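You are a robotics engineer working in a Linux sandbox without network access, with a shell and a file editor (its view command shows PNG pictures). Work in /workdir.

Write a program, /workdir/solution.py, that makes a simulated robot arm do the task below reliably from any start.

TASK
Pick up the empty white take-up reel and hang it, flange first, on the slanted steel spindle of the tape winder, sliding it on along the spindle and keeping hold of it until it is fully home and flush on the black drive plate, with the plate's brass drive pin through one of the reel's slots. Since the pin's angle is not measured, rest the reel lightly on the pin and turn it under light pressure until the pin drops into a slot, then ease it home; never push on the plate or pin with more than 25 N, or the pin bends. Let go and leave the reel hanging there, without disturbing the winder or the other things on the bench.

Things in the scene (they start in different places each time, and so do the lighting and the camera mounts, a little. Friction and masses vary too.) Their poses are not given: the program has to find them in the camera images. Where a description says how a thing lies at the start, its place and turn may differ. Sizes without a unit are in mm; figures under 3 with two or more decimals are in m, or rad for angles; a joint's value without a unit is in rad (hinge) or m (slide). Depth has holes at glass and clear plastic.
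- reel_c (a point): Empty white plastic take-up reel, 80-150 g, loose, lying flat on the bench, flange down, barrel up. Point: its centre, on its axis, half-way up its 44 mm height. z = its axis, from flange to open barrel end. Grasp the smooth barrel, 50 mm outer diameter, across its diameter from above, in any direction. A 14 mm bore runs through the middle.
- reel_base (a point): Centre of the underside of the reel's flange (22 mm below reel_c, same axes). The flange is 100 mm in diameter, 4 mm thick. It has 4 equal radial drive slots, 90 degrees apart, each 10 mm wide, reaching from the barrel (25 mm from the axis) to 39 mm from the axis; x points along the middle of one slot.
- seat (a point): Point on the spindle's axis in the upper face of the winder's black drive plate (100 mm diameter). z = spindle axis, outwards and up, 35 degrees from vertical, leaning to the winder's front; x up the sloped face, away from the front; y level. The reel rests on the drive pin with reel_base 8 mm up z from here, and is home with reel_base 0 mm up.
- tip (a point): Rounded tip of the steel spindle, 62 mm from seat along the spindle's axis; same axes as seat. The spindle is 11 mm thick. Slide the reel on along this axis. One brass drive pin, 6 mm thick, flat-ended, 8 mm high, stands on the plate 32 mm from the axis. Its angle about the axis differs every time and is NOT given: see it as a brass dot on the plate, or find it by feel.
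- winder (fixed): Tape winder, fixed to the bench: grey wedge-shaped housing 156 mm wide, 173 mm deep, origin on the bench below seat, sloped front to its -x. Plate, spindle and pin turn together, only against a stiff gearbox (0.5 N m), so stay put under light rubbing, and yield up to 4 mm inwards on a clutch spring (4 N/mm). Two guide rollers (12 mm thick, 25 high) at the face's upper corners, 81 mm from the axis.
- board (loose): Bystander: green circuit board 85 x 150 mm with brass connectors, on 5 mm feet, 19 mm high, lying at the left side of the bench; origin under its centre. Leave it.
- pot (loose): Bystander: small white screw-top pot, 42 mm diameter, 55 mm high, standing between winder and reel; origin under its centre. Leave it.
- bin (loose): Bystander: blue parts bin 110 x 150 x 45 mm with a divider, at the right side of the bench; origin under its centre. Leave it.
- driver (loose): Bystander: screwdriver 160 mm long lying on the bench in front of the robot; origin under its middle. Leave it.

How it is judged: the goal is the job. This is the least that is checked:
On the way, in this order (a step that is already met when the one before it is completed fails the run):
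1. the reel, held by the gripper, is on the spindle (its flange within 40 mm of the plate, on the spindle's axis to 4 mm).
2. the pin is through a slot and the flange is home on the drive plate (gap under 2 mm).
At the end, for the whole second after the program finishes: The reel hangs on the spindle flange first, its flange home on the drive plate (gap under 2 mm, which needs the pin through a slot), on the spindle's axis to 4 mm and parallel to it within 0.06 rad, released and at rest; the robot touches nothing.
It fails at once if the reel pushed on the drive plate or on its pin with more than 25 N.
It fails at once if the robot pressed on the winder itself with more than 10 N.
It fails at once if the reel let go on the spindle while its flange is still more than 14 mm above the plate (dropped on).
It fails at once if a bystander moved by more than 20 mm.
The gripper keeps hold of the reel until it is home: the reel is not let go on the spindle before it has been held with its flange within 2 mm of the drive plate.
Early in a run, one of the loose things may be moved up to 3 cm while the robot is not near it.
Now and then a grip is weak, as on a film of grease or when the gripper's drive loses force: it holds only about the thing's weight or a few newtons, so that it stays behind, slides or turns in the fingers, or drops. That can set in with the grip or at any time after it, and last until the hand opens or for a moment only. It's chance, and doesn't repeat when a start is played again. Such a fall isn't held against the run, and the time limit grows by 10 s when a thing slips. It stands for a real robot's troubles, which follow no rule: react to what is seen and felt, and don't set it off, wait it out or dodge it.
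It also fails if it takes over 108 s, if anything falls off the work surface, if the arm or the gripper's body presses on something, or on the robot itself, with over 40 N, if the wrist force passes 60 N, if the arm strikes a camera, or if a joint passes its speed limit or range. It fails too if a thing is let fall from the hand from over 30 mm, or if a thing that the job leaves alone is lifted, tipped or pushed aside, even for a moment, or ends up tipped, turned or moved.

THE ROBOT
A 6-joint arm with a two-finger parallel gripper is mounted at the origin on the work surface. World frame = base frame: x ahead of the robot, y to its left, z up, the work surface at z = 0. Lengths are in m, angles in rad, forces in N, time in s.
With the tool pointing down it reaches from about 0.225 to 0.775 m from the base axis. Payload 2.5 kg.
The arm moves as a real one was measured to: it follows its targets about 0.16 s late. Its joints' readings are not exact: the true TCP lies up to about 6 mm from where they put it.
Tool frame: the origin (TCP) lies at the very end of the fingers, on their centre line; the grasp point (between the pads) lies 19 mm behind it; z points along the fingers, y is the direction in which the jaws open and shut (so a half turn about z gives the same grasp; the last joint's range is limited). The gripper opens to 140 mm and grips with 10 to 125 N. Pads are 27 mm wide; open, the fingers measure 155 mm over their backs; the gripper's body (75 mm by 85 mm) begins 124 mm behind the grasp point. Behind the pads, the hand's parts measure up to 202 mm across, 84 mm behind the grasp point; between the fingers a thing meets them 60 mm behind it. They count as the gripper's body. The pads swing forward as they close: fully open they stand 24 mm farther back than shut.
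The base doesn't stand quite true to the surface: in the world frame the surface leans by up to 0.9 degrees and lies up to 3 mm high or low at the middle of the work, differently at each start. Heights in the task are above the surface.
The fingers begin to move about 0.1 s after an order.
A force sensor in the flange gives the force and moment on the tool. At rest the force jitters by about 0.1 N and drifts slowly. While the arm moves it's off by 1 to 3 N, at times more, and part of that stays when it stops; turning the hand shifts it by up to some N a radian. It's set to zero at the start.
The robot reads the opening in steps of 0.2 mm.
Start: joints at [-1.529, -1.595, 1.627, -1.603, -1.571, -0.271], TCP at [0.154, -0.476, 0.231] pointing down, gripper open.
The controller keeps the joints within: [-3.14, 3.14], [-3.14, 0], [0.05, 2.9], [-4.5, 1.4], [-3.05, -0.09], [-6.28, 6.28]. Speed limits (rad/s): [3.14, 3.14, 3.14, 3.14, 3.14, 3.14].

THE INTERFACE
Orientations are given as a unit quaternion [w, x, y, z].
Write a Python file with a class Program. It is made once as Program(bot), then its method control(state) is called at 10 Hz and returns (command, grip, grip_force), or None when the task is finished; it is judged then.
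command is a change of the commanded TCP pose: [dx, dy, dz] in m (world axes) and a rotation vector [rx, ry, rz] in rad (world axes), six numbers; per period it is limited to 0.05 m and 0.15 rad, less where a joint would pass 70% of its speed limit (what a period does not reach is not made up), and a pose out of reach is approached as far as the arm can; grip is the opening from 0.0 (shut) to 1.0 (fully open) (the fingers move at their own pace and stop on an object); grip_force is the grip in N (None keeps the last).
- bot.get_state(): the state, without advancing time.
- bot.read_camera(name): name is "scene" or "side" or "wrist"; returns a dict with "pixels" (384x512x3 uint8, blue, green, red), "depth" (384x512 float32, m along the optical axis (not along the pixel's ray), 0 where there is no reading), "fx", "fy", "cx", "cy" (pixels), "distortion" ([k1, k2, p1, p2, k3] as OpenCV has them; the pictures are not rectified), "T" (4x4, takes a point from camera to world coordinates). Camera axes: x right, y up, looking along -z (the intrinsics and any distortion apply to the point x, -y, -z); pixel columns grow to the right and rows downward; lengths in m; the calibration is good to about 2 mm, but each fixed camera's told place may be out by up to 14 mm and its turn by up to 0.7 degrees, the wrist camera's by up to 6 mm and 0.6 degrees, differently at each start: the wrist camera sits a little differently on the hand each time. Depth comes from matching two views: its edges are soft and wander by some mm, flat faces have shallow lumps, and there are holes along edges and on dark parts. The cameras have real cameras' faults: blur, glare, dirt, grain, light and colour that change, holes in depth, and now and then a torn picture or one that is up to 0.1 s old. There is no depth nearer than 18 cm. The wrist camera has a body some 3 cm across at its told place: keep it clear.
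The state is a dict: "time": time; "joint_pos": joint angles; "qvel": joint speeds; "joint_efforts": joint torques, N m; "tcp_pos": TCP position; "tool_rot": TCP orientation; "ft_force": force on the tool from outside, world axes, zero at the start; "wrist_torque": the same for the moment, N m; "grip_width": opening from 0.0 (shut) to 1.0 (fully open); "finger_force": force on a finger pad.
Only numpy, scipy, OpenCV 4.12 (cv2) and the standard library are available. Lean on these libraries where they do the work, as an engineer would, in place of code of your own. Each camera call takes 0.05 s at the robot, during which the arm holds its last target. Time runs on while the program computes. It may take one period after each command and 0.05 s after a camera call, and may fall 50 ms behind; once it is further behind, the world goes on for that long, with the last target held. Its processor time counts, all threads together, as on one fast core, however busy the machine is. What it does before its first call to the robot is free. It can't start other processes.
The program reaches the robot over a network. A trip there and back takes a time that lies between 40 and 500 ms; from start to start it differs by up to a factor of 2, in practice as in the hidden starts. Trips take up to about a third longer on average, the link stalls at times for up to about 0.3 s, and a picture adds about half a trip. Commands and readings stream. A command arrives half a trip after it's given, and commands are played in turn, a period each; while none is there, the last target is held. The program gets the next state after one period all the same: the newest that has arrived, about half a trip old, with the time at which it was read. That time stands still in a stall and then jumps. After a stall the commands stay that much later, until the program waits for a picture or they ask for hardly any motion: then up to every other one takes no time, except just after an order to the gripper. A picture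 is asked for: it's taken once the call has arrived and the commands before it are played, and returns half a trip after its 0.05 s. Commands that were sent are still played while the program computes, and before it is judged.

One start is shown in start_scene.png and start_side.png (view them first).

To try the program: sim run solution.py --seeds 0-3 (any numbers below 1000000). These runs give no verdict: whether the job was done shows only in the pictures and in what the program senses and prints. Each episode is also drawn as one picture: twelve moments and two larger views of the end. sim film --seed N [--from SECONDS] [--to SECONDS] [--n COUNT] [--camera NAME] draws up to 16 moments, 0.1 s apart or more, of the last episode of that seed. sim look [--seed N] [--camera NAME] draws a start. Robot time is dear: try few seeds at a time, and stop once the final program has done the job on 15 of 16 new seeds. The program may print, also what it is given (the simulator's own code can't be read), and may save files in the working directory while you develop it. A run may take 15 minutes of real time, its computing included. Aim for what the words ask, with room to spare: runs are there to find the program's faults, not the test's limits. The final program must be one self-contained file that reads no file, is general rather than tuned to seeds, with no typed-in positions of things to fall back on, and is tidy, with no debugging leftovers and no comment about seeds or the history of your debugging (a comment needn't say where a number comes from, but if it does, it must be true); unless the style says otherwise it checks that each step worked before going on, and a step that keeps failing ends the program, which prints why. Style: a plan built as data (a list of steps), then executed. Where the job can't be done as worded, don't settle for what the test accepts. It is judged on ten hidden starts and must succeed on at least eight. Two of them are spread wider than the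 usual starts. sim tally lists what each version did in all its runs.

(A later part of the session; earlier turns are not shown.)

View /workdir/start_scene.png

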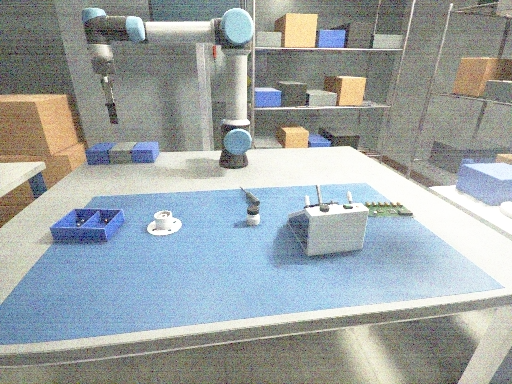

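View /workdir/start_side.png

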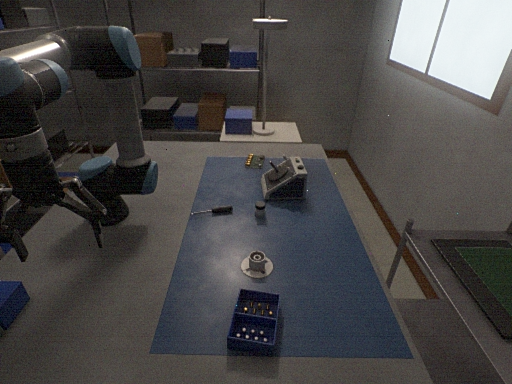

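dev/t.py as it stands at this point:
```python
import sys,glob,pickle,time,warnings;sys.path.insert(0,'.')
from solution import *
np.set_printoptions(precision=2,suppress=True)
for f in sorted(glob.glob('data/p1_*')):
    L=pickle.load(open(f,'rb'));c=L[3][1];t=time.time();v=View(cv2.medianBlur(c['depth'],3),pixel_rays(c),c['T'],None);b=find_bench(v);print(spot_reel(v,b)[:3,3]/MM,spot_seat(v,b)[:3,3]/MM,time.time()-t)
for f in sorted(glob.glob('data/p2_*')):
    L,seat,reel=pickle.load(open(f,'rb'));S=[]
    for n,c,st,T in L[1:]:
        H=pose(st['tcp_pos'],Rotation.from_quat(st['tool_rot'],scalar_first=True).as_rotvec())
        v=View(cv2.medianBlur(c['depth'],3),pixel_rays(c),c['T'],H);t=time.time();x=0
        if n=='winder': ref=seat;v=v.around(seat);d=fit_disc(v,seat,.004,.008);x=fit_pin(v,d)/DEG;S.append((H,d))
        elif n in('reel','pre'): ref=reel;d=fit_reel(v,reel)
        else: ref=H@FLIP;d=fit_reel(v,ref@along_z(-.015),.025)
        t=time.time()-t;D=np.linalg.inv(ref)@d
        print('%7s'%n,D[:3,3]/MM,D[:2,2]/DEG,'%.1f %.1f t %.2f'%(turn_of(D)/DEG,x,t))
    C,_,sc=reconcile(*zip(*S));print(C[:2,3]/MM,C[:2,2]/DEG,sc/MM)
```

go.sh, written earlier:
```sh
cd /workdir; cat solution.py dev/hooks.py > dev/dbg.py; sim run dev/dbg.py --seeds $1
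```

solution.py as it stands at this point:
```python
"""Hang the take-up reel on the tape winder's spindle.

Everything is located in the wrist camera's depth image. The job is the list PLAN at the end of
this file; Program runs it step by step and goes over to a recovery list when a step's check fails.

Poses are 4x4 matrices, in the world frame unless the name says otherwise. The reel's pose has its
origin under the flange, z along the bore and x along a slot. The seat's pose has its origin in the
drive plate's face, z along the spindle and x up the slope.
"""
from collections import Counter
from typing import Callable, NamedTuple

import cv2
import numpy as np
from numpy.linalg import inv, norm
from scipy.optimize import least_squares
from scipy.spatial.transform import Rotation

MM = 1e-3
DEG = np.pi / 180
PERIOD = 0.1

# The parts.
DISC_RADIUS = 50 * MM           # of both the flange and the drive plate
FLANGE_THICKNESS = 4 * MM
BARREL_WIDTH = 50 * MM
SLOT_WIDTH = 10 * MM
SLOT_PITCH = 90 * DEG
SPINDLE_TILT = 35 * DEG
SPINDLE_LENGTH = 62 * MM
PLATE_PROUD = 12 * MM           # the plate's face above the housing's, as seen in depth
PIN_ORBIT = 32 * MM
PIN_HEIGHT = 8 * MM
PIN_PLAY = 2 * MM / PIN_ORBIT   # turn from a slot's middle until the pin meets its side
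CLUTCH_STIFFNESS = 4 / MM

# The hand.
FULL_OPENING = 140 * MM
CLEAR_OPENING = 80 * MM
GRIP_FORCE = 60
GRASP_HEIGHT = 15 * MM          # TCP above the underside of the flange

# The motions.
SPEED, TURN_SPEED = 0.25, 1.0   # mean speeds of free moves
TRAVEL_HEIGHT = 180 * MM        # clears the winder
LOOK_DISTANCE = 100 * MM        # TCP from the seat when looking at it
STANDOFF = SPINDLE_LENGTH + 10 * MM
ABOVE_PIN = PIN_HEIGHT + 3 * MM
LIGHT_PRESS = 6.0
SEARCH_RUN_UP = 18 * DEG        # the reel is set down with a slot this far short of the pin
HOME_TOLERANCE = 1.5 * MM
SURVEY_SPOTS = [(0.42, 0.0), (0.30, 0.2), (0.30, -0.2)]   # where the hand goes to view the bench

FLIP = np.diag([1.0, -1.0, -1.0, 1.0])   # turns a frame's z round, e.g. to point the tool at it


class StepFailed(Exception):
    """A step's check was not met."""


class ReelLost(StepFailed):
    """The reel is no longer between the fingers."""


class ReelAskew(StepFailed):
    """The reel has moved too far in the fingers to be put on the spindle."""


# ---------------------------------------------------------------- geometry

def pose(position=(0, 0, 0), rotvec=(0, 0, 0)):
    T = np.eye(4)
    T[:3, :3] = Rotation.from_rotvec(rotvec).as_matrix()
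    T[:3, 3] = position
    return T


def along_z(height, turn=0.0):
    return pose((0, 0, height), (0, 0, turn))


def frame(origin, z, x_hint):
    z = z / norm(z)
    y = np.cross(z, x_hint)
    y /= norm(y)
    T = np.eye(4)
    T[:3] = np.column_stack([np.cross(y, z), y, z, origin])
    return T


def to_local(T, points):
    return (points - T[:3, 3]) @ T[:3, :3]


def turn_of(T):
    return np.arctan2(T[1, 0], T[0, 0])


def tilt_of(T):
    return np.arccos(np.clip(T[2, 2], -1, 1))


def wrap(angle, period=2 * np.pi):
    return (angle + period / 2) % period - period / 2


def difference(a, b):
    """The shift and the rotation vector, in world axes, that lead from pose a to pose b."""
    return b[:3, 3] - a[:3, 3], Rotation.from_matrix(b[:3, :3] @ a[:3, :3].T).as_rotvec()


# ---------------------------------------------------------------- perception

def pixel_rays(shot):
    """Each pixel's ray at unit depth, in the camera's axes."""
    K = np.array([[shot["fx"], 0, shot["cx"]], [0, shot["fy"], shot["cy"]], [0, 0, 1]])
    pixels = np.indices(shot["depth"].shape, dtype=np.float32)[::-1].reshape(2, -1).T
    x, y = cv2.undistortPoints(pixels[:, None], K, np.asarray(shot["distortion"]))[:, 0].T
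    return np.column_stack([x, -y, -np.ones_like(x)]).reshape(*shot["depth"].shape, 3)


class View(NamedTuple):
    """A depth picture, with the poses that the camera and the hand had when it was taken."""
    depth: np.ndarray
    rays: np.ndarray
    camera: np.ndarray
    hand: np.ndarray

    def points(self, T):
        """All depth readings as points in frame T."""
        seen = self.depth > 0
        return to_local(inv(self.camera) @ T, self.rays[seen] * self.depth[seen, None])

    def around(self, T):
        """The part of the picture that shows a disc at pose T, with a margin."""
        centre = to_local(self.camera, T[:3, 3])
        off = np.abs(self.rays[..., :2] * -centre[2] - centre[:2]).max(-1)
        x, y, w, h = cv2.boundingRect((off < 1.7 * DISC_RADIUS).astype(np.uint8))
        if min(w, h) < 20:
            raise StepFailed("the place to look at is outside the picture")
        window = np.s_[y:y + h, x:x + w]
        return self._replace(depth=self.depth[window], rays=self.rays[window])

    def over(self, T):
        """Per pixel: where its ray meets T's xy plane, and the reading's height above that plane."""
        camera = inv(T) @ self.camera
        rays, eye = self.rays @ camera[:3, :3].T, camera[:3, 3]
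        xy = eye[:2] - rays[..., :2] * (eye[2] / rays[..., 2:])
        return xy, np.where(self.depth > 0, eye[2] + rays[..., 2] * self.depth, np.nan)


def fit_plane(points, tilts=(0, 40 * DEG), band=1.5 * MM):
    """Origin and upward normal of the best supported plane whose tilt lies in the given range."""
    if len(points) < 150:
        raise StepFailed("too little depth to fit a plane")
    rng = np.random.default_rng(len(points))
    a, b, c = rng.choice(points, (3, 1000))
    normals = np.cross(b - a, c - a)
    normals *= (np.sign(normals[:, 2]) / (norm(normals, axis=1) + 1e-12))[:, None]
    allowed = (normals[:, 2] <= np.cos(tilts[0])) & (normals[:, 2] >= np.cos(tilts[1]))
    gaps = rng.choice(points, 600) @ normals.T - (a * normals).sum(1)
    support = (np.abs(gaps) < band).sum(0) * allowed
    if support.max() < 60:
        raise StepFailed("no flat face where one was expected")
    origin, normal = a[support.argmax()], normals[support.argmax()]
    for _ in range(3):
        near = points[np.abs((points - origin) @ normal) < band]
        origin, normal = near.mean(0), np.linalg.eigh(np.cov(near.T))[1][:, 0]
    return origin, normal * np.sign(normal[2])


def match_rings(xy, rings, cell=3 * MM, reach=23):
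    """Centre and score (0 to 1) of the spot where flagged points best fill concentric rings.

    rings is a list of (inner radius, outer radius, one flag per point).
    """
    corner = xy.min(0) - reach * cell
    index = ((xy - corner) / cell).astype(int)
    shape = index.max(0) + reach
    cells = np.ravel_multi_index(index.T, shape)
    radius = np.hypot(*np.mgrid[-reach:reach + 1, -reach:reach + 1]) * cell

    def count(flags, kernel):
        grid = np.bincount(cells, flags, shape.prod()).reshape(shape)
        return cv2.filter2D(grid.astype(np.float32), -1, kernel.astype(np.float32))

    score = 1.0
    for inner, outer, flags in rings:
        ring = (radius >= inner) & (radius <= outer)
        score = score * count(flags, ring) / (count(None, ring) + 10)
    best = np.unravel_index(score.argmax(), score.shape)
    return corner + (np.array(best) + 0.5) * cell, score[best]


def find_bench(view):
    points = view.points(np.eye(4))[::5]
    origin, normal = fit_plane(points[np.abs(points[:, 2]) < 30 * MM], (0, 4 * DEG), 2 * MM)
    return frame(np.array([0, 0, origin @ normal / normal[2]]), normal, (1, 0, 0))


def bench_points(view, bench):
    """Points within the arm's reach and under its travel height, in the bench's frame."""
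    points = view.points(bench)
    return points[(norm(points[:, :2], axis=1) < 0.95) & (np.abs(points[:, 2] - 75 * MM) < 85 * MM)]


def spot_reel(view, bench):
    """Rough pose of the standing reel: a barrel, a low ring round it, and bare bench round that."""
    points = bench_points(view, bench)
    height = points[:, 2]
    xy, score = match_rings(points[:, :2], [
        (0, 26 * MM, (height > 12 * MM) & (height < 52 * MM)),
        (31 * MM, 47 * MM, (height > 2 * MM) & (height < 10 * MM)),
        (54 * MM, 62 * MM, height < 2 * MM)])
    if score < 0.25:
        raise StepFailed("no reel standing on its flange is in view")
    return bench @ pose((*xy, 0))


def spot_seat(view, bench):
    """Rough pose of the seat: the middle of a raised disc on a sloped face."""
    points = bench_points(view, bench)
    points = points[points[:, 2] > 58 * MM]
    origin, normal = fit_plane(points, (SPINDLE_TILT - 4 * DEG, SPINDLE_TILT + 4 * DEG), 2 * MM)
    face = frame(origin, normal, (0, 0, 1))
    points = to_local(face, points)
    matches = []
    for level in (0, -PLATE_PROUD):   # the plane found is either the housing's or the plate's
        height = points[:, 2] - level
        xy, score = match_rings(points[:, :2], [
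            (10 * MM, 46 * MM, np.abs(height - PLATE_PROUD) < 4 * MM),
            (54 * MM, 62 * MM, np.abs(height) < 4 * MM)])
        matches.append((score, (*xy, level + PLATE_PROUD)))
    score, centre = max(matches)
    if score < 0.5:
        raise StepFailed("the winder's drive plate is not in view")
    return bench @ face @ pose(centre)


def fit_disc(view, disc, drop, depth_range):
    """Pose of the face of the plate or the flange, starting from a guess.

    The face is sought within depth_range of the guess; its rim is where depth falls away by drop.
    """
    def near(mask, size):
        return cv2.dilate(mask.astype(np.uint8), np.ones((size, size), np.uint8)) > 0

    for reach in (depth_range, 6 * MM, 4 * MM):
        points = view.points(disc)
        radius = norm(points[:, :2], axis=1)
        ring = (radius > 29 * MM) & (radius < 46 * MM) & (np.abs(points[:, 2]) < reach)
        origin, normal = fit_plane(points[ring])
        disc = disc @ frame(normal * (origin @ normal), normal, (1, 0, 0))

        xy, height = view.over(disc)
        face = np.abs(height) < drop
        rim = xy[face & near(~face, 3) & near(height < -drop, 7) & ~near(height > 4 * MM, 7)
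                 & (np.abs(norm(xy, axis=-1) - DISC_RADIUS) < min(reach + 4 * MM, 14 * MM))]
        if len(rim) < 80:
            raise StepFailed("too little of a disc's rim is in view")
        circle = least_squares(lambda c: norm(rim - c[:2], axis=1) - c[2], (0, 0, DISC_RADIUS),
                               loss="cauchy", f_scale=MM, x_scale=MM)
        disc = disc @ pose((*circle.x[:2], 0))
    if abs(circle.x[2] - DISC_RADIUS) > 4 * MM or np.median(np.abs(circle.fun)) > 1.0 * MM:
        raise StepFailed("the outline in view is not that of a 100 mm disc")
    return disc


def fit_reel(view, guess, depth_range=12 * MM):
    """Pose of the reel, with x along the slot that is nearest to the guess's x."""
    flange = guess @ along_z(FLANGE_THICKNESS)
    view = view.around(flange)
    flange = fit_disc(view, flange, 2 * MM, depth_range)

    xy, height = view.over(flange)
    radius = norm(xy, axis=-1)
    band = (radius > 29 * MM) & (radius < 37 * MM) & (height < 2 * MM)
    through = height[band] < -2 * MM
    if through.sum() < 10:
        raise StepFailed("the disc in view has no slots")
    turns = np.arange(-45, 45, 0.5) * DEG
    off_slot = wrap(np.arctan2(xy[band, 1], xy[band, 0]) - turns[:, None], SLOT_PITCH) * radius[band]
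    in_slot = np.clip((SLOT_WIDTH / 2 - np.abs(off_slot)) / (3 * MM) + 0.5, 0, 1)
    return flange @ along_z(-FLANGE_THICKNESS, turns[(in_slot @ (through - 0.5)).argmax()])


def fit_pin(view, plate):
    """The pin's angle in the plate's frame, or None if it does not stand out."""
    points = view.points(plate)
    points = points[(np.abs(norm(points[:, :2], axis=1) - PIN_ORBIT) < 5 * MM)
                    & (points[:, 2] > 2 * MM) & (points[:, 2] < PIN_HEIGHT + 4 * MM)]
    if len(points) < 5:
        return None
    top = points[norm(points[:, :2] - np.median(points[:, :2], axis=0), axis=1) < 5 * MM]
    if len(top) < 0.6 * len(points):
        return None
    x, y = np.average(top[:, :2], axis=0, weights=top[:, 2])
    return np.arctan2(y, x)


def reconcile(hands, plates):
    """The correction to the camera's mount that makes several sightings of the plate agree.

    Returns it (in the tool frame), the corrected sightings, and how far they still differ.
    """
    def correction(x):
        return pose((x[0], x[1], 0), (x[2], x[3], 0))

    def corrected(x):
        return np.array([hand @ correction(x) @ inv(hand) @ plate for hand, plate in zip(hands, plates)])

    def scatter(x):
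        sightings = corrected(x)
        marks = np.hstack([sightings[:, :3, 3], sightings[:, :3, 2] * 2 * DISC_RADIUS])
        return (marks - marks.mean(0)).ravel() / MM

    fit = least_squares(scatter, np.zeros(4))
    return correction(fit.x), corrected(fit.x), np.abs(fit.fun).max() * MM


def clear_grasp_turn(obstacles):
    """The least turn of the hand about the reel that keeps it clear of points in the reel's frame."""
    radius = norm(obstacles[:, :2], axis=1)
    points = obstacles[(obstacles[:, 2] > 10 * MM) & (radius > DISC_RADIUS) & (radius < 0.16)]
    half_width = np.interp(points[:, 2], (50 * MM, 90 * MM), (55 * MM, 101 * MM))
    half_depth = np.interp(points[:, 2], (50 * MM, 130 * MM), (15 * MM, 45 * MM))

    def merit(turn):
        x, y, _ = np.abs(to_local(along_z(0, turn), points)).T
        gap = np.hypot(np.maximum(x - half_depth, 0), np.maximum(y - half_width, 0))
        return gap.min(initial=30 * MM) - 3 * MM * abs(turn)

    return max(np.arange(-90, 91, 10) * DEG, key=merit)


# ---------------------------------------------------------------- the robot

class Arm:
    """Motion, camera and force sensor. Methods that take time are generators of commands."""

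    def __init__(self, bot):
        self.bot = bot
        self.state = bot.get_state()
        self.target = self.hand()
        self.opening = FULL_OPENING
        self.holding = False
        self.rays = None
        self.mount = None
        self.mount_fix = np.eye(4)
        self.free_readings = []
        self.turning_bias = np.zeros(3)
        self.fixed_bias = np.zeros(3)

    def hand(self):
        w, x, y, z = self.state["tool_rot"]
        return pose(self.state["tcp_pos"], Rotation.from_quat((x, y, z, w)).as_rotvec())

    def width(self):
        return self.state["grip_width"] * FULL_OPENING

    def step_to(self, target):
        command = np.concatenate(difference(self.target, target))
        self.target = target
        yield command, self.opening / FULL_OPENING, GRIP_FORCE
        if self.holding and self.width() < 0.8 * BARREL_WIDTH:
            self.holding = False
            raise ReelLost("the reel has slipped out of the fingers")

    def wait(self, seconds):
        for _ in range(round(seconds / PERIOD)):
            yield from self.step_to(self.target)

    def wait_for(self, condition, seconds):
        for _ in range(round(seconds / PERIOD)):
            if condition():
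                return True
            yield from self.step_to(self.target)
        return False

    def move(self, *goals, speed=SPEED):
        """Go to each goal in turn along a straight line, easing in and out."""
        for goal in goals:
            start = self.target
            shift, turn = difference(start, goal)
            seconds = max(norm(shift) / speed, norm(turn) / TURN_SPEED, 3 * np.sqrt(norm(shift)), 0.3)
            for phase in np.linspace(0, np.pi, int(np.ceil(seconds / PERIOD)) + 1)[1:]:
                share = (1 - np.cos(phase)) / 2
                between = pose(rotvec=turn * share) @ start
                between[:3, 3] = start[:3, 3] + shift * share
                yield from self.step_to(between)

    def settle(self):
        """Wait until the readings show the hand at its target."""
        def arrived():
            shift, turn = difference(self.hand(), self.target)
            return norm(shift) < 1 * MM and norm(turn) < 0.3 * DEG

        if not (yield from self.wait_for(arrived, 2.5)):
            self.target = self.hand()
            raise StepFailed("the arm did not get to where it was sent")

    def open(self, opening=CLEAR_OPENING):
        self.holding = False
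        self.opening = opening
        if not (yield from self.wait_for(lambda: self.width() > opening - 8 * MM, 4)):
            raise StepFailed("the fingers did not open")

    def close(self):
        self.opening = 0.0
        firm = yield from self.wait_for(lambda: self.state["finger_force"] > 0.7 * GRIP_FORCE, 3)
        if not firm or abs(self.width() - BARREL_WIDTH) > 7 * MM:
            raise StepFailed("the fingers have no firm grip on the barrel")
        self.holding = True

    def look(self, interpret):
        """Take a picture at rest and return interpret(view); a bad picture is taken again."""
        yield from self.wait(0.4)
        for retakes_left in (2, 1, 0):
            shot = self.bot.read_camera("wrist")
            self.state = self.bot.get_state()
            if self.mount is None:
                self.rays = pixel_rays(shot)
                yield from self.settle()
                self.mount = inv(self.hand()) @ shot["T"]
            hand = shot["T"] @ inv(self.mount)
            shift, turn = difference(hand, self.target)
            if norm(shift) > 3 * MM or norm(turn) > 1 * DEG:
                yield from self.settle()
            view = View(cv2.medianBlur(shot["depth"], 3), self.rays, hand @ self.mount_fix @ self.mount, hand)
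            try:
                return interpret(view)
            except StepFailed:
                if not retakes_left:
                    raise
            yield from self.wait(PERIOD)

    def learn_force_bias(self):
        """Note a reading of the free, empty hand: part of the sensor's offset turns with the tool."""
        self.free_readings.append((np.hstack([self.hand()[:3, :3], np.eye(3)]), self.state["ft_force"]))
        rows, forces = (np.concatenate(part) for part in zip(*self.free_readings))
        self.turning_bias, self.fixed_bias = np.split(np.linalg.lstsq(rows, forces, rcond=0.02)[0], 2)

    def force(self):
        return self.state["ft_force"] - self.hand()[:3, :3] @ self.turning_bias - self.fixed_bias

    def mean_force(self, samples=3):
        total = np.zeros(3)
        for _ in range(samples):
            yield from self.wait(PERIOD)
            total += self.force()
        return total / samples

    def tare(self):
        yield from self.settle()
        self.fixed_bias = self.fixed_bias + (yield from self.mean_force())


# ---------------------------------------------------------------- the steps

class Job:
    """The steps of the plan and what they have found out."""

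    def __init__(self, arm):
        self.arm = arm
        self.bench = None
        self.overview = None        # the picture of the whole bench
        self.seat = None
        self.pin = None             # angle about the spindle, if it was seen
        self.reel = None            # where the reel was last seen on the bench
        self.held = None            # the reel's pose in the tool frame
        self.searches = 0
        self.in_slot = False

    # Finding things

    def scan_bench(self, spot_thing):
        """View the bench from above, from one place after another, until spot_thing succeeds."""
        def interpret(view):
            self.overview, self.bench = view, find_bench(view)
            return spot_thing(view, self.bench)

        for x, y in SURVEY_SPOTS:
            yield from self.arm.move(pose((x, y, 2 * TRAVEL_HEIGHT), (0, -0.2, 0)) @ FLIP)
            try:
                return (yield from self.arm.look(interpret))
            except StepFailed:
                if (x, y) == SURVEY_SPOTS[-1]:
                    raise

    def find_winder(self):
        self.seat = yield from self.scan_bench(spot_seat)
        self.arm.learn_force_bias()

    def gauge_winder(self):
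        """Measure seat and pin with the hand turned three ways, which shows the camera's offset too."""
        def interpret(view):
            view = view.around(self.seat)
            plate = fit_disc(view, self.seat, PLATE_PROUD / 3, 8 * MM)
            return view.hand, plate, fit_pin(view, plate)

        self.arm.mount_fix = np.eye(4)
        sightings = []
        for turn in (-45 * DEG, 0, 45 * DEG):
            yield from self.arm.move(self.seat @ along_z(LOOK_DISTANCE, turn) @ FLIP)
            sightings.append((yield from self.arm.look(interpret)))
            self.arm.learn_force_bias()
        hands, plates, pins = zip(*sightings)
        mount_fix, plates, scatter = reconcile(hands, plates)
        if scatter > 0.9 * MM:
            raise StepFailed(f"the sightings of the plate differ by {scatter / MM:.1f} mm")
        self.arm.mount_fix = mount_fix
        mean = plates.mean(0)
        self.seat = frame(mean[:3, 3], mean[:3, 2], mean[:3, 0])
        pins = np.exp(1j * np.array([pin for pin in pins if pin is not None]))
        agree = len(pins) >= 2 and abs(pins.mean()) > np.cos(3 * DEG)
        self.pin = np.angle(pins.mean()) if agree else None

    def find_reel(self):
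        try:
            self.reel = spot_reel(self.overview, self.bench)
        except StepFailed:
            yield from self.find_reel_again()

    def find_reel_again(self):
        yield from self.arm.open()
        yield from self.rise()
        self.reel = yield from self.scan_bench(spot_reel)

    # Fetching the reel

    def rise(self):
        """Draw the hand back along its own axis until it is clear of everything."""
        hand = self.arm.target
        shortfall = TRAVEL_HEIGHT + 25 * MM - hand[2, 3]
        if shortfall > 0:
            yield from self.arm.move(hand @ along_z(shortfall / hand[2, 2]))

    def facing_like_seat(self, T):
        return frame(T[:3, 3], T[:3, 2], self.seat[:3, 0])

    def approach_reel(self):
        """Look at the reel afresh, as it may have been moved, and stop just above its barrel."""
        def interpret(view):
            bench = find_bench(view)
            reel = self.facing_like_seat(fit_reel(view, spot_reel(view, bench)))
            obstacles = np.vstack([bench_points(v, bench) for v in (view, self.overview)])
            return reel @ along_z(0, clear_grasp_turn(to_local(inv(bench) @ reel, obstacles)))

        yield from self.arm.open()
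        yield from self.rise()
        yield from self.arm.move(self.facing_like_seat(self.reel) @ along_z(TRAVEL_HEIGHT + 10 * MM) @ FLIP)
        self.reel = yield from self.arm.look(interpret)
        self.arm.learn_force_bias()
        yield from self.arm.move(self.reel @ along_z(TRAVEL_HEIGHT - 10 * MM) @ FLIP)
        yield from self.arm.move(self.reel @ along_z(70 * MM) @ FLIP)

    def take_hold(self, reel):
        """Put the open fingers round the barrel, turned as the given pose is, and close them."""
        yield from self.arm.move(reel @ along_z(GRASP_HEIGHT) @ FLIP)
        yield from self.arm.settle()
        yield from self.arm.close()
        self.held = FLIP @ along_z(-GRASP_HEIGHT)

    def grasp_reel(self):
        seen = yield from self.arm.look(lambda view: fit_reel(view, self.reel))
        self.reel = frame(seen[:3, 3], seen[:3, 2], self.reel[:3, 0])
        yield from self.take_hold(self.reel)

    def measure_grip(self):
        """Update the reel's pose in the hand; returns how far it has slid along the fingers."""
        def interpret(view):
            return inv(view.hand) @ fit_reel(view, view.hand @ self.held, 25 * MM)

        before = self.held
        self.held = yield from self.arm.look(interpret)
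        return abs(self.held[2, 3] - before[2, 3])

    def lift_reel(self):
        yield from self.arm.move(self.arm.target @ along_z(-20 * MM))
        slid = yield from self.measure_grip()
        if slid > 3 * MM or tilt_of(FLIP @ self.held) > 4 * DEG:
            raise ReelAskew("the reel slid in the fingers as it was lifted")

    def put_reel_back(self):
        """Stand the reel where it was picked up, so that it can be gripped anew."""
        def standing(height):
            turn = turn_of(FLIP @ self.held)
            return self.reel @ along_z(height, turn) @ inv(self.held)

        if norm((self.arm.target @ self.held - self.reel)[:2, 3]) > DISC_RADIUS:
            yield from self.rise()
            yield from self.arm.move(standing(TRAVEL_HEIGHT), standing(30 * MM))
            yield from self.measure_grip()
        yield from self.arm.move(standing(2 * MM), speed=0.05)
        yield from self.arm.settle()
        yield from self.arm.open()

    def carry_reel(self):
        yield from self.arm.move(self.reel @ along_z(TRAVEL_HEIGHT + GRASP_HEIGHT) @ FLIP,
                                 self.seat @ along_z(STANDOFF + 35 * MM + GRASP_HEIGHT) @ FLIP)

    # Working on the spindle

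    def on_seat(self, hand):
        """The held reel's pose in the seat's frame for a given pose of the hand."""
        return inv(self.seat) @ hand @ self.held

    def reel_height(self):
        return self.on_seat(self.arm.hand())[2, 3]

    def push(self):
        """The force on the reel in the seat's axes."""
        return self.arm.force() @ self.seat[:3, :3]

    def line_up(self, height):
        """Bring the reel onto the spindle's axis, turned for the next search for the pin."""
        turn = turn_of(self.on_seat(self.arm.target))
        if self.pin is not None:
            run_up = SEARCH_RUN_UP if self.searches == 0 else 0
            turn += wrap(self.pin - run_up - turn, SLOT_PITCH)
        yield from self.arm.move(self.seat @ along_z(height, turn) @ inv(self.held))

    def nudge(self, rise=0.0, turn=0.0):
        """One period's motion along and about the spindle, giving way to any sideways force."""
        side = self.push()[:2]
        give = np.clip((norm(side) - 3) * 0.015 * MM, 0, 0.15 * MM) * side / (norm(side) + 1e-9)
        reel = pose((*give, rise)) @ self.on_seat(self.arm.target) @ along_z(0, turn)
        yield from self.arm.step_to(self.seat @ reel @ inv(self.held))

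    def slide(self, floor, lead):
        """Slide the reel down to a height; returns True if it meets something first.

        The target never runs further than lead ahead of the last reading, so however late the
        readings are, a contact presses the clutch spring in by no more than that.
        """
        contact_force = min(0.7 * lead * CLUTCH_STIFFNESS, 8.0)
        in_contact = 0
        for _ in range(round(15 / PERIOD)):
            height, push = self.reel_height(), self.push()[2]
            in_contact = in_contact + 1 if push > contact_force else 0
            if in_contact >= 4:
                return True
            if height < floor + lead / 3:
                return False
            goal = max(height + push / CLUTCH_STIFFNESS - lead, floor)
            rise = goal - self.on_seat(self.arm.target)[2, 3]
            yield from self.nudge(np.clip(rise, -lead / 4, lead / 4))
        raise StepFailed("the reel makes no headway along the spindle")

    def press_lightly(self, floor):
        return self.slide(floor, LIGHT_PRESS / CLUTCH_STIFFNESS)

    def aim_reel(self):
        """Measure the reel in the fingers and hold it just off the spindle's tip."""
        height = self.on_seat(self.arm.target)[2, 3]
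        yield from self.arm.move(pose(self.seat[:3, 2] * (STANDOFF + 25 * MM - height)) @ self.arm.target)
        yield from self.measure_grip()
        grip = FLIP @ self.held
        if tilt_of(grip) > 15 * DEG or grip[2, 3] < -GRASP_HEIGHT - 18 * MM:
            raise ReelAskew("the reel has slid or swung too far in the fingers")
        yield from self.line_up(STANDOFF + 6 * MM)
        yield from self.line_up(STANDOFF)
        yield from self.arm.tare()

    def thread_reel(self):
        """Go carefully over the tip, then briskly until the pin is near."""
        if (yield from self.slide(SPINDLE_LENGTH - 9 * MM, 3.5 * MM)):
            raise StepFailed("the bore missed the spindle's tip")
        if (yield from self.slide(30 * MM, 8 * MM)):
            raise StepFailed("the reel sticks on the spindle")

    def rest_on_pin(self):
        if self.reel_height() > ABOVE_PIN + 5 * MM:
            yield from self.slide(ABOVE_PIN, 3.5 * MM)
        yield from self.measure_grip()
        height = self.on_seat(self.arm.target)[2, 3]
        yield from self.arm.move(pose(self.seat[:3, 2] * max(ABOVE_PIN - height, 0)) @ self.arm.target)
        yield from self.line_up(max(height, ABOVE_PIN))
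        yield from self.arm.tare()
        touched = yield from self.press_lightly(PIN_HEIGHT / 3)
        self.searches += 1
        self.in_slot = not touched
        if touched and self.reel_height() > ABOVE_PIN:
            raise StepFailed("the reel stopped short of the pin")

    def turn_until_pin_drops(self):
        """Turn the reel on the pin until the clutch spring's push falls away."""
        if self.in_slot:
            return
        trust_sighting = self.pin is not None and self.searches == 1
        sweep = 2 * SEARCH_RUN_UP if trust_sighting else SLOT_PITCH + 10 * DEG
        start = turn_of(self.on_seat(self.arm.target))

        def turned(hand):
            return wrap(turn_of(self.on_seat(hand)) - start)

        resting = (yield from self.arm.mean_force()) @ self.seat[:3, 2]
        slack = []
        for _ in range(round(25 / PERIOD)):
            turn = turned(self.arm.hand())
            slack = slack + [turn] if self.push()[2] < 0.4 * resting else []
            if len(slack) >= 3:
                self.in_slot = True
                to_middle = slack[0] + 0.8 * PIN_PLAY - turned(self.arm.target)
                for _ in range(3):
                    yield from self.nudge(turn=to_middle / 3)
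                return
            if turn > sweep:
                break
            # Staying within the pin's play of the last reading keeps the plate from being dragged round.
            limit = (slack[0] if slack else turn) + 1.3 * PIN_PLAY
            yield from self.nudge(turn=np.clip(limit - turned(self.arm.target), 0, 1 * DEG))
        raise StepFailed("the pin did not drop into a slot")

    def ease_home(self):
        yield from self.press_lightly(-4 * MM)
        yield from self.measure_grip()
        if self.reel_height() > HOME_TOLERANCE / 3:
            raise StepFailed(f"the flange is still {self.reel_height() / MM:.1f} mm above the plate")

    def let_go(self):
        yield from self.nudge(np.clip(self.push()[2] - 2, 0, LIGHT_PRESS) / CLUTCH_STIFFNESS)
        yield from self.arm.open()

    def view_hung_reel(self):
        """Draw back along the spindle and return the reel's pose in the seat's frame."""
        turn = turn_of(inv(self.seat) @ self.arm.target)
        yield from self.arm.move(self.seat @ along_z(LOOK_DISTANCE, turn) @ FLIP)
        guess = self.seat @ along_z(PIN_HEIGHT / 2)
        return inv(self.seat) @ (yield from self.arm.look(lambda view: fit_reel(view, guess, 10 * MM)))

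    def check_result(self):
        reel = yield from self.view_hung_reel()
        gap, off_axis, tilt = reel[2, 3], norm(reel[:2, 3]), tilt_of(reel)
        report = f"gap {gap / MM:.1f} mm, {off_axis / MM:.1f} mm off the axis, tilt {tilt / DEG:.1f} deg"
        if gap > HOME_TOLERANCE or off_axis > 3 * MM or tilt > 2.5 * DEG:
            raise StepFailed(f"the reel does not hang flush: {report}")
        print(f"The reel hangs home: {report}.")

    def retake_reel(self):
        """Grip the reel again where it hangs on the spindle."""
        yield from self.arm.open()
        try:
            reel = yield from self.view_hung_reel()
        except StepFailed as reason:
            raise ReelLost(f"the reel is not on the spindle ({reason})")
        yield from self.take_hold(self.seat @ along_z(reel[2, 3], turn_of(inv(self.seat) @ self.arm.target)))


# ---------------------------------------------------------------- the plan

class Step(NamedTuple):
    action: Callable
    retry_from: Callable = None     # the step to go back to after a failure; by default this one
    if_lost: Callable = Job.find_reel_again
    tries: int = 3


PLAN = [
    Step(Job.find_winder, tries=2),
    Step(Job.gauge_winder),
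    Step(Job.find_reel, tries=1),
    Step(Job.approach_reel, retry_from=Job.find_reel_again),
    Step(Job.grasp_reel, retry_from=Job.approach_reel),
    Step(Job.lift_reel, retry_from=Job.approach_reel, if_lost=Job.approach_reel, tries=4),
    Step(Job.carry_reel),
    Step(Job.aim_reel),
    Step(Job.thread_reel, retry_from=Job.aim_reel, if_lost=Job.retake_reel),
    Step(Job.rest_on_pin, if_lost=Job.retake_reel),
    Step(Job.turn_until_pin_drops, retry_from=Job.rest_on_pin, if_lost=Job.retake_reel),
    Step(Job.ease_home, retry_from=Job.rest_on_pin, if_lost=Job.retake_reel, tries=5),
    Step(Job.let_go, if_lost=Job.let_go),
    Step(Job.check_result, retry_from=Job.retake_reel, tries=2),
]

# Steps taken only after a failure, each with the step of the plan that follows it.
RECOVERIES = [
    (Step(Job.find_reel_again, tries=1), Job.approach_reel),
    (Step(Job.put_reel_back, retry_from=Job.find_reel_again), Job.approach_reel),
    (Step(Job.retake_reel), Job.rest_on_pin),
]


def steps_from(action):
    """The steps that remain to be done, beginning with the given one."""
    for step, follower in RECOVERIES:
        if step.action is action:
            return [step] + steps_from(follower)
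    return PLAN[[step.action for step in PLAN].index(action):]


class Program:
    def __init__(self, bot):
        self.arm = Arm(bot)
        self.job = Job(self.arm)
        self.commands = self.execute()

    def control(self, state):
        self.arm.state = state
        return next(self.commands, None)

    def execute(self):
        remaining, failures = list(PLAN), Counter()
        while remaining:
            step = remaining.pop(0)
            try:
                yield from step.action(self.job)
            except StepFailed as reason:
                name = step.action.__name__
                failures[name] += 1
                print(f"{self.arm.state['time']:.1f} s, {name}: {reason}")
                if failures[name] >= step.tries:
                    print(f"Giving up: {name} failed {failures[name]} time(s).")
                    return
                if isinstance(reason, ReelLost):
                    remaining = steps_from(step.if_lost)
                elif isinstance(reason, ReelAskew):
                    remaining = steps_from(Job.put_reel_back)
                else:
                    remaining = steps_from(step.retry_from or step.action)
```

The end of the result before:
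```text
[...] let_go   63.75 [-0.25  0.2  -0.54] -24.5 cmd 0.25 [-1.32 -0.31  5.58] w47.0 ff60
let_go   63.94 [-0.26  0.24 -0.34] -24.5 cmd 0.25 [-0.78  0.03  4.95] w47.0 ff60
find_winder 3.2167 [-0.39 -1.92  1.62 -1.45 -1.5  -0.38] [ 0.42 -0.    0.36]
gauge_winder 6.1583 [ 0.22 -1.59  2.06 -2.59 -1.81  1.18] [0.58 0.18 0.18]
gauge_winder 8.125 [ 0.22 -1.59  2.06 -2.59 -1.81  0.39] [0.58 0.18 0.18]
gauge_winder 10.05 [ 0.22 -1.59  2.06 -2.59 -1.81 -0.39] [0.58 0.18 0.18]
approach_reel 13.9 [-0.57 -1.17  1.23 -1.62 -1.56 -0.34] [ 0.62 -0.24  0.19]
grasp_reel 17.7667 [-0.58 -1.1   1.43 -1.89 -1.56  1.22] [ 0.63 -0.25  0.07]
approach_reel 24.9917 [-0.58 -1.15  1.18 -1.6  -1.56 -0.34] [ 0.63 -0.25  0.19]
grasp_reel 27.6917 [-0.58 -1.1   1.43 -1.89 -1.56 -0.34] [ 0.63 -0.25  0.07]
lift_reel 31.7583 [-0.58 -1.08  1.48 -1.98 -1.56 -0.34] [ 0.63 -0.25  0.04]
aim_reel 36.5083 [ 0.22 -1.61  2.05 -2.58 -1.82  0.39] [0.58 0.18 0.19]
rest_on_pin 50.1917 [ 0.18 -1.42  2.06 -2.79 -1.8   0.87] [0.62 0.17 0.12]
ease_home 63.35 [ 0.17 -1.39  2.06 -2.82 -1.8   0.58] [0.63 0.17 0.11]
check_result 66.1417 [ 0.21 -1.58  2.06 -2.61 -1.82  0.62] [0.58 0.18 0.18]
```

```bash
cd /workdir; python3 - <<'E'
s=open('solution.py').read()
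def rep(a,b):
    global s
    assert s.count(a)==1,a
    s=s.replace(a,b)
def between(a,b,new):
    global s
    i=s.index(a);j=s.index(b,i);s=s[:i]+new+s[j:]
rep("SPEED, TURN_SPEED = 0.25, 1.0 ","SPEED, TURN_SPEED = 0.25, 0.9 ")
rep("HOME_TOLERANCE = 1.5 * MM","HOME_TOLERANCE = 2 * MM")
between("def fit_disc(","def fit_reel(",'''def fit_disc(view, disc, drop, depth_range):
    """Pose of the face of the plate or the flange, starting from a guess.

    The face is sought within depth_range of the guess; its rim is where depth falls away by drop.
    """
    def near(mask, size):
        return cv2.dilate(mask.astype(np.uint8), np.ones((size, size), np.uint8)) > 0

    def levelled(disc, reach):
        points = view.points(disc)
        radius = norm(points[:, :2], axis=1)
        origin, normal = fit_plane(points[(radius > 29 * MM) & (radius < 46 * MM) & (np.abs(points[:, 2]) < reach)])
        return disc @ frame(normal * (origin @ normal), normal, (1, 0, 0))

    disc = levelled(disc, depth_range)
    xy, height = view.over(disc)
    exposed = (height < drop) & (norm(xy, axis=-1) < 2 * DISC_RADIUS)
    if not exposed.any():
        raise StepFailed("no disc is in view")
    on_face = height[exposed] > -drop
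    centre, _ = match_rings(xy[exposed], [(40 * MM, 47 * MM, on_face), (51 * MM, 58 * MM, ~on_face)])
    disc = disc @ pose((*centre, 0))

    for _ in range(2):
        disc = levelled(disc, 4 * MM)
        xy, height = view.over(disc)
        face = np.abs(height) < drop
        rim = xy[face & near(~face, 3) & near(height < -drop, 7) & ~near(height > 4 * MM, 7)
                 & (np.abs(norm(xy, axis=-1) - DISC_RADIUS) < 8 * MM)]
        if len(rim) < 80:
            raise StepFailed("too little of a disc's rim is in view")
        circle = least_squares(lambda c: norm(rim - c[:2], axis=1) - c[2], (0, 0, DISC_RADIUS),
                               loss="cauchy", f_scale=MM, x_scale=MM)
        disc = disc @ pose((*circle.x[:2], 0))
    if abs(circle.x[2] - DISC_RADIUS) > 4 * MM or np.median(np.abs(circle.fun)) > 1.0 * MM:
        raise StepFailed("the outline in view is not that of a 100 mm disc")
    return disc


''')
between("    def settle(self):","    def open(",'''    def settle(self):
        """Wait for the hand to reach its target; if it does not, take where it is as the target."""
        def arrived():
            shift, turn = difference(self.hand(), self.target)
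            return norm(shift) < 1 * MM and norm(turn) < 0.3 * DEG

        if (yield from self.wait_for(arrived, 2)):
            return True
        self.target = self.hand()
        return False

    def reach(self, goal, speed=SPEED):
        """Move to a goal and make sure of being there."""
        for _ in range(2):
            yield from self.move(goal, speed=speed)
            if (yield from self.settle()):
                return
        raise StepFailed("the arm did not get to where it was sent")

''')
between("    def look(self, interpret):","    def learn_force_bias",'''    def look(self, interpret):
        """Take a picture at rest and return interpret(view); a bad picture is taken again."""
        yield from self.wait(0.4)
        for retakes_left in (2, 1, 0):
            shot = self.bot.read_camera("wrist")
            self.state = self.bot.get_state()
            yield from self.settle()
            if self.mount is None:
                self.rays = pixel_rays(shot)
                self.mount = inv(self.hand()) @ shot["T"]
            hand = shot["T"] @ inv(self.mount)
            view = View(cv2.medianBlur(shot["depth"], 3), self.rays, hand @ self.mount_fix @ self.mount, hand)
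            try:
                return interpret(view)
            except StepFailed:
                if not retakes_left:
                    raise
            yield from self.wait(PERIOD)

''')
rep('''    def tare(self):
        yield from self.settle()
''','''    def tare(self):
''')
rep('''            obstacles = np.vstack([bench_points(v, bench) for v in (view, self.overview)])
            return reel @ along_z(0, clear_grasp_turn(to_local(inv(bench) @ reel, obstacles)))
''','''            obstacles = to_local(inv(bench) @ reel, bench_points(view, bench))
            return reel @ along_z(0, clear_grasp_turn(obstacles))
''')
rep('''        yield from self.arm.move(self.reel @ along_z(TRAVEL_HEIGHT - 10 * MM) @ FLIP)
        yield from self.arm.move(self.reel @ along_z(70 * MM) @ FLIP)
''','''        yield from self.arm.move(self.reel @ along_z(TRAVEL_HEIGHT) @ FLIP, self.reel @ along_z(70 * MM) @ FLIP)
''')
rep('''        yield from self.arm.move(reel @ along_z(GRASP_HEIGHT) @ FLIP)
        yield from self.arm.settle()
''','''        yield from self.arm.reach(reel @ along_z(GRASP_HEIGHT) @ FLIP)
''')
rep('''        yield from self.arm.move(standing(2 * MM), speed=0.05)
        yield from self.arm.settle()
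''','''        yield from self.arm.reach(standing(2 * MM), speed=0.05)
''')
rep('''returns how far it has slid along the fingers."""''','''returns how far it has slid and swung."""''')
rep('''        return abs(self.held[2, 3] - before[2, 3])
''','''        change = inv(before) @ self.held
        return norm(change[:3, 3]), tilt_of(change)
''')
rep('''        slid = yield from self.measure_grip()
        if slid > 3 * MM or tilt_of(FLIP @ self.held) > 4 * DEG:
''','''        slid, swung = yield from self.measure_grip()
        if slid > 4 * MM or swung > 4 * DEG:
''')
rep("        yield from self.arm.move(self.seat @ along_z(height, turn) @ inv(self.held))\n",
"""        yield from self.arm.reach(self.seat @ along_z(height, turn) @ inv(self.held))

    def draw_back_to(self, height):
        shortfall = height - self.on_seat(self.arm.target)[2, 3]
        if shortfall > 1 * MM:
            yield from self.arm.move(pose(self.seat[:3, 2] * shortfall) @ self.arm.target)
""")
rep("range(round(15 / PERIOD))","range(round(25 / PERIOD))")
between("    def aim_reel(self):","    def turn_until_pin_drops",'''    def aim_reel(self):
        """Measure the reel in the fingers and, once it keeps its place there, hold it just off the tip."""
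        for _ in range(3):
            yield from self.draw_back_to(STANDOFF + 15 * MM)
            slid, swung = yield from self.measure_grip()
            grip = FLIP @ self.held
            if tilt_of(grip) > 15 * DEG or grip[2, 3] < -GRASP_HEIGHT - 18 * MM:
                break
            if slid < 1.5 * MM and swung < 1.5 * DEG:
                yield from self.line_up(STANDOFF)
                yield from self.arm.tare()
                return
            yield from self.draw_back_to(STANDOFF + 15 * MM)
            yield from self.line_up(STANDOFF + 15 * MM)
        raise ReelAskew("the reel slides or swings in the fingers")

    def thread_reel(self):
        yield from self.slide(ABOVE_PIN, 3.5 * MM)
        yield from self.measure_grip()
        reel = self.on_seat(self.arm.hand())
        if reel[2, 3] > SPINDLE_LENGTH / 2 or norm(reel[:2, 3]) > 5 * MM:
            raise StepFailed("the reel did not slide onto the spindle")

    def rest_on_pin(self):
        """Press the flange lightly on the pin; if it meets nothing, the pin is in a slot already."""
        if self.searches:
            yield from self.measure_grip()
        yield from self.draw_back_to(ABOVE_PIN)
        yield from self.line_up(ABOVE_PIN)
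        yield from self.arm.tare()
        self.searches += 1
        self.in_slot = not (yield from self.press_lightly(PIN_HEIGHT / 3))
        if self.gap() > ABOVE_PIN + 1 * MM:
            raise StepFailed("the reel stopped short of the pin")

''')
rep('''    def line_up(self''','''    def gap(self):
        """The flange's height above the plate, which the push has moved in on its spring."""
        return self.reel_height() + max(self.push()[2], 0) / CLUTCH_STIFFNESS

    def line_up(self''')
rep('''        if self.reel_height() > HOME_TOLERANCE / 3:
            raise StepFailed(f"the flange is still {self.reel_height() / MM:.1f} mm above the plate")''','''        if self.gap() > HOME_TOLERANCE:
            raise StepFailed(f"the flange is still {self.gap() / MM:.1f} mm above the plate")''')
rep('''        guess = self.seat @ along_z(PIN_HEIGHT / 2)
        return inv(self.seat) @ (yield from self.arm.look(lambda view: fit_reel(view, guess, 10 * MM)))''','''        guess = self.seat @ along_z(20 * MM)
        return inv(self.seat) @ (yield from self.arm.look(lambda view: fit_reel(view, guess, 28 * MM)))''')
rep('''turn_of(inv(self.seat) @ self.arm.target)))

''','''turn_of(inv(self.seat) @ self.arm.target)))
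        yield from self.measure_grip()

''')
rep("Step(Job.aim_reel),","Step(Job.aim_reel, if_lost=Job.retake_reel),")
rep("(Step(Job.retake_reel), Job.rest_on_pin)","(Step(Job.retake_reel), Job.thread_reel)")
open('solution.py','w').write(s)
E
python3 dev/t.py | tail -20; bash dev/go.sh 3-8
```

```text
 winder [ 2.08 -1.33 -2.48] [-0.49  0.2 ] 0.0 156.4 t 0.05
 winder [ 2.53 -4.61 -2.5 ] [-0.12  0.12] 0.0 157.9 t 0.04
 winder [ 4.86 -6.68 -2.55] [0.2  0.34] -0.0 157.2 t 0.04
   reel [ 1.88  1.32 -0.63] [-0.02  0.05] -25.0 0.0 t 0.04
    pre [1.73 0.34 0.05] [0.12 0.01] -25.0 0.0 t 0.05
   grip [  1.91  -3.07 -14.34] [ 0.22 -0.04] -24.0 0.0 t 0.04
   lift [  1.83  -2.72 -14.45] [ 0.1  -0.15] -25.0 0.0 t 0.05
  stand [  1.49  -2.94 -14.28] [ 0.2  -0.11] -24.5 0.0 t 0.04
  stand [  1.87  -2.68 -14.27] [ 0.28 -0.1 ] -25.0 0.0 t 0.05
[ 3.58 -2.85] [0.1  0.49] 0.07573281526829234
 winder [2.15 1.01 0.61] [-0.04  0.16] -0.0 -171.0 t 0.05
 winder [-0.65  0.05  0.55] [0.09 0.26] -0.0 -169.5 t 0.04
 winder [-2.03 -2.57  0.61] [0.04 0.41] -0.0 -169.3 t 0.04
   reel [ 2.78 -0.33 -0.65] [0.09 0.02] 4.5 0.0 t 0.04
    pre [ 2.92 -0.6  -0.28] [0.05 0.05] 4.0 0.0 t 0.05
   grip [  4.05   2.65 -14.28] [ 0.28 -0.01] 18.0 0.0 t 0.04
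   lift [  4.1    2.92 -18.43] [ 0.12 -0.18] 18.5 0.0 t 0.05
  stand [  3.77   2.71 -18.27] [ 0.17 -0.11] 19.5 0.0 t 0.04
  stand [  3.93   3.2  -18.31] [ 0.16 -0.16] 17.0 0.0 t 0.05
[2.21 2.84] [0.18 0.06] 0.040977132242603354
seed 3: ran (51.58 s, 0.4 s of it while the program computed)
  peaks (forces smoothed over 0.04 s; joint_speed as a share of its limit): {'wrist_N': 7.9, 'joint_speed': 0.48}
  printed:
    data/run_215701748.pkl
     9.7 gauge_winder seat [ 585.31 -193.5    95.23] yaw 2 pin -139.1 fix [-0.61 -1.09] [0.27 0.2 ]
     17.7 grasp_reel reel [586.03  57.79   4.56] yaw 3 w 47.6 ff 59
     19.2 lift_reel held [ -0.29  -0.26 -15.29] [0.14 0.02] 14.5 
     24.6 aim_reel held [ -0.1   -0.38 -15.23] [ 0.16 -0.04] 15.0 
     36.6 thread_reel at [-0.37  0.25 10.93] pinoff -18.0 F [ 0.3  -0.06 -0.  ]
     39.4 rest_on_pin held [ -0.26  -0.15 -15.22] [ 0.18 -0.08] 15.0 at [ 0.06 -0.01  7.3 ] pinoff -18.0 F [-0.13  1.29  5.14]
     42.8 turn_until_pin_drops at [-0.19  0.05  6.96] pinoff 0.4 F [-0.05 -0.37 -0.23]
     47.5 ease_home held [ -0.18  -0.14 -15.23] [0.32 0.03] 14.5 at [ 0.06 -0.05 -0.72] pinoff -0.1 F [-1.54  1.08  6.  ]
    The reel hangs home: gap -0.4 mm, 1.4 mm off the axis, tilt 0.0 deg.
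seed 4: ran (49.75 s, 0.65 s of it while the program computed)
  peaks (forces smoothed over 0.04 s; joint_speed as a share of its limit): {'wrist_N': 6.94, 'joint_speed': 0.41}
  printed:
    data/run_215701933.pkl
     9.3 gauge_winder seat [667.02 188.33  92.48] yaw -11 pin 15.0 fix [-1.11 -1.49] [0.26 0.09]
     16.7 grasp_reel reel [ 686.34 -102.28    0.32] yaw -11 w 48.3 ff 53
     18.1 lift_reel held [ -0.15  -0.1  -15.09] [ 0.12 -0.05] 24.5 
     25.5 aim_reel held [ -3.77   0.23 -18.26] [3.33 0.06] 36.6 
     35.8 thread_reel at [-0.05 -0.4  10.93] pinoff -18.4 F [ 0.01 -0.06  0.03]
     38.8 rest_on_pin held [ -3.41   0.04 -18.24] [3.4  0.04] 36.1 at [0.01 0.1  7.4 ] pinoff -18.0 F [-1.31 -0.64  5.38]
     41.6 turn_until_pin_drops at [-0.22 -0.03  7.06] pinoff -1.5 F [-0.04  0.51 -0.39]
     45.9 ease_home held [ -3.41  -0.09 -18.24] [3.62 0.05] 35.6 at [-0.11 -0.07 -0.33] pinoff -2.0 F [-1.35  0.16  5.17]
    The reel hangs home: gap -0.3 mm, 1.6 mm off the axis, tilt 0.1 deg.
seed 5: ran (49.16 s, 0.53 s of it while the program computed)
  peaks (forces smoothed over 0.04 s; joint_speed as a share of its limit): {'wrist_N': 6.24, 'joint_speed': 0.42}
  printed:
    data/run_215701873.pkl
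     9.3 gauge_winder seat [ 585.55 -199.03   90.62] yaw -7 pin -179.7 fix [-4.7  -2.92] [0.09 0.02]
     17.2 grasp_reel reel [676.84 107.48   2.94] yaw -6 w 46.8 ff 60
     18.5 lift_reel held [ -0.28  -0.18 -15.42] [ 0.16 -0.08] 15.0 
     24.2 aim_reel held [ -0.49  -0.38 -15.38] [ 0.11 -0.  ] 14.5 
     35.0 thread_reel at [ 0.21  0.04 11.  ] pinoff -18.7 F [0.1  0.38 0.49]
     38.1 rest_on_pin held [ -0.17  -0.17 -15.31] [ 0.23 -0.  ] 13.5 at [ 0.02 -0.05  7.27] pinoff -18.0 F [-0.48  0.38  5.16]
     41.0 turn_until_pin_drops at [-0.19  0.03  6.97] pinoff -0.8 F [ 0.37 -0.44 -0.21]
     45.3 ease_home held [ -0.37  -0.17 -15.35] [ 0.6  -0.02] 12.5 at [-0.16  0.04 -0.76] pinoff -1.8 F [-1.51  0.41  5.91]
    The reel hangs home: gap -0.4 mm, 1.1 mm off the axis, tilt 0.2 deg.
seed 6: ran (54.59 s, 0.6 s of it while the program computed)
  peaks (forces smoothed over 0.04 s; joint_speed as a share of its limit): {'wrist_N': 6.84, 'joint_speed': 0.41}
  printed:
    data/run_215701998.pkl
     9.9 gauge_winder seat [628.84 173.35 100.85] yaw -3 pin -135.1 fix [ 0.63 -2.69] [0.18 0.23]
     18.2 grasp_reel reel [ 649.26 -196.11    9.02] yaw -3 w 47.2 ff 60
     19.7 lift_reel held [ -0.39  -0.59 -15.36] [0.15 0.12] -11.0 
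     25.9 aim_reel held [ -0.7   -0.37 -15.23] [0.29 0.1 ] -11.0 
     38.8 thread_reel at [-0.2  -0.01 10.88] pinoff -18.8 F [ 0.25 -0.48 -0.09]
     42.3 rest_on_pin held [ -0.72  -0.36 -15.25] [0.31 0.17] -12.0 at [0.09 0.19 7.3 ] pinoff -18.0 F [-0.45  1.27  4.22]
     45.6 turn_until_pin_drops at [-0.17  0.    6.76] pinoff -1.7 F [ 0.55  0.29 -0.18]
     50.5 ease_home held [ -0.71  -0.62 -15.31] [0.69 0.27] -11.0 at [ 0.34 -0.04 -0.69] pinoff -0.7 F [-0.82  0.99  5.27]
    The reel hangs home: gap -0.3 mm, 1.2 mm off the axis, tilt 0.1 deg.
seed 7: ran (71.49 s, 0.5 s of it while the program computed)
  peaks (forces smoothed over 0.04 s; joint_speed as a share of its limit): {'wrist_N': 7.32, 'joint_speed': 0.43}
  printed:
    data/run_215756846.pkl
     10.3 gauge_winder seat [ 604.68 -149.77   97.18] yaw -8 pin -12.1 fix [0.69 0.15] [ 0.39 -0.21]
     20.1 grasp_reel reel [623.77 155.62   9.64] yaw 73 w 48.1 ff 45
    21.9 s, lift_reel: the reel slid in the fingers as it was lifted
     21.9 lift_reel held [  0.18  -0.53 -34.84] [ 0.15 -0.14] -35.5 
     32.8 grasp_reel reel [623.07 155.29   9.6 ] yaw -47 w 47.4 ff 60
     34.5 lift_reel held [  0.02  -0.46 -15.51] [-0.03 -0.18] -5.5 
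     40.2 aim_reel held [ -0.33  -0.46 -15.39] [ 0.23 -0.12] -6.5 
     54.4 thread_reel at [ 0.26 -0.02 11.  ] pinoff -17.6 F [ 0.14  0.02 -0.3 ]
     58.0 rest_on_pin held [  0.12  -0.32 -15.3 ] [ 0.35 -0.11] -6.0 at [-0.01 -0.03  7.01] pinoff -18.0 F [-1.4   0.76  4.86]
     61.8 turn_until_pin_drops at [-0.21  0.04  6.65] pinoff -1.2 F [-0.2  -0.34 -0.38]
     67.1 ease_home held [ -0.15  -0.44 -15.41] [ 0.53 -0.2 ] -6.0 at [-0.25 -0.15 -0.64] pinoff -1.2 F [-0.98 -0.78  5.35]
    The reel hangs home: gap -0.4 mm, 1.2 mm off the axis, tilt 0.1 deg.
seed 8: ran (52.53 s, 0.59 s of it while the program computed)
  peaks (forces smoothed over 0.04 s; joint_speed as a share of its limit): {'wrist_N': 6.78, 'joint_speed': 0.43}
  printed:
    data/run_215757302.pkl
     9.5 gauge_winder seat [612.74 231.22  95.77] yaw 9 pin -8.3 fix [1.16 0.15] [ 0.25 -0.27]
     19.2 grasp_reel reel [ 586.03 -235.39    4.93] yaw -81 w 47.4 ff 61
     20.9 lift_reel held [ -0.12  -0.07 -15.29] [0.31 0.07] -26.5 
     26.5 aim_reel held [ -0.38  -0.14 -15.28] [0.21 0.1 ] -27.0 
     38.1 thread_reel at [ 0.2   0.24 10.94] pinoff -18.0 F [-0.59 -0.56  0.33]
     41.2 rest_on_pin held [  0.04   0.09 -15.22] [0.49 0.08] -27.0 at [0.03 0.04 6.82] pinoff -18.0 F [-0.84  0.04  4.88]
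     44.1 turn_until_pin_drops at [-0.23  0.    6.44] pinoff -2.2 F [0.53 0.7  0.13]
     48.5 ease_home held [ -0.12  -0.08 -15.28] [0.76 0.03] -26.5 at [-0.04 -0.19 -0.69] pinoff -1.7 F [-0.07  0.91  5.76]
    The reel hangs home: gap -0.3 mm, 1.0 mm off the axis, tilt 0.2 deg.
seed 3 drawn, picture: /workdir/pics/film_16_3.png
seed 4 drawn, picture: /workdir/pics/film_16_4.png
seed 5 drawn, picture: /workdir/pics/film_16_5.png
seed 6 drawn, picture: /workdir/pics/film_16_6.png
seed 7 drawn, picture: /workdir/pics/film_16_7.png
seed 8 drawn, picture: /workdir/pics/film_16_8.png
6 run
```

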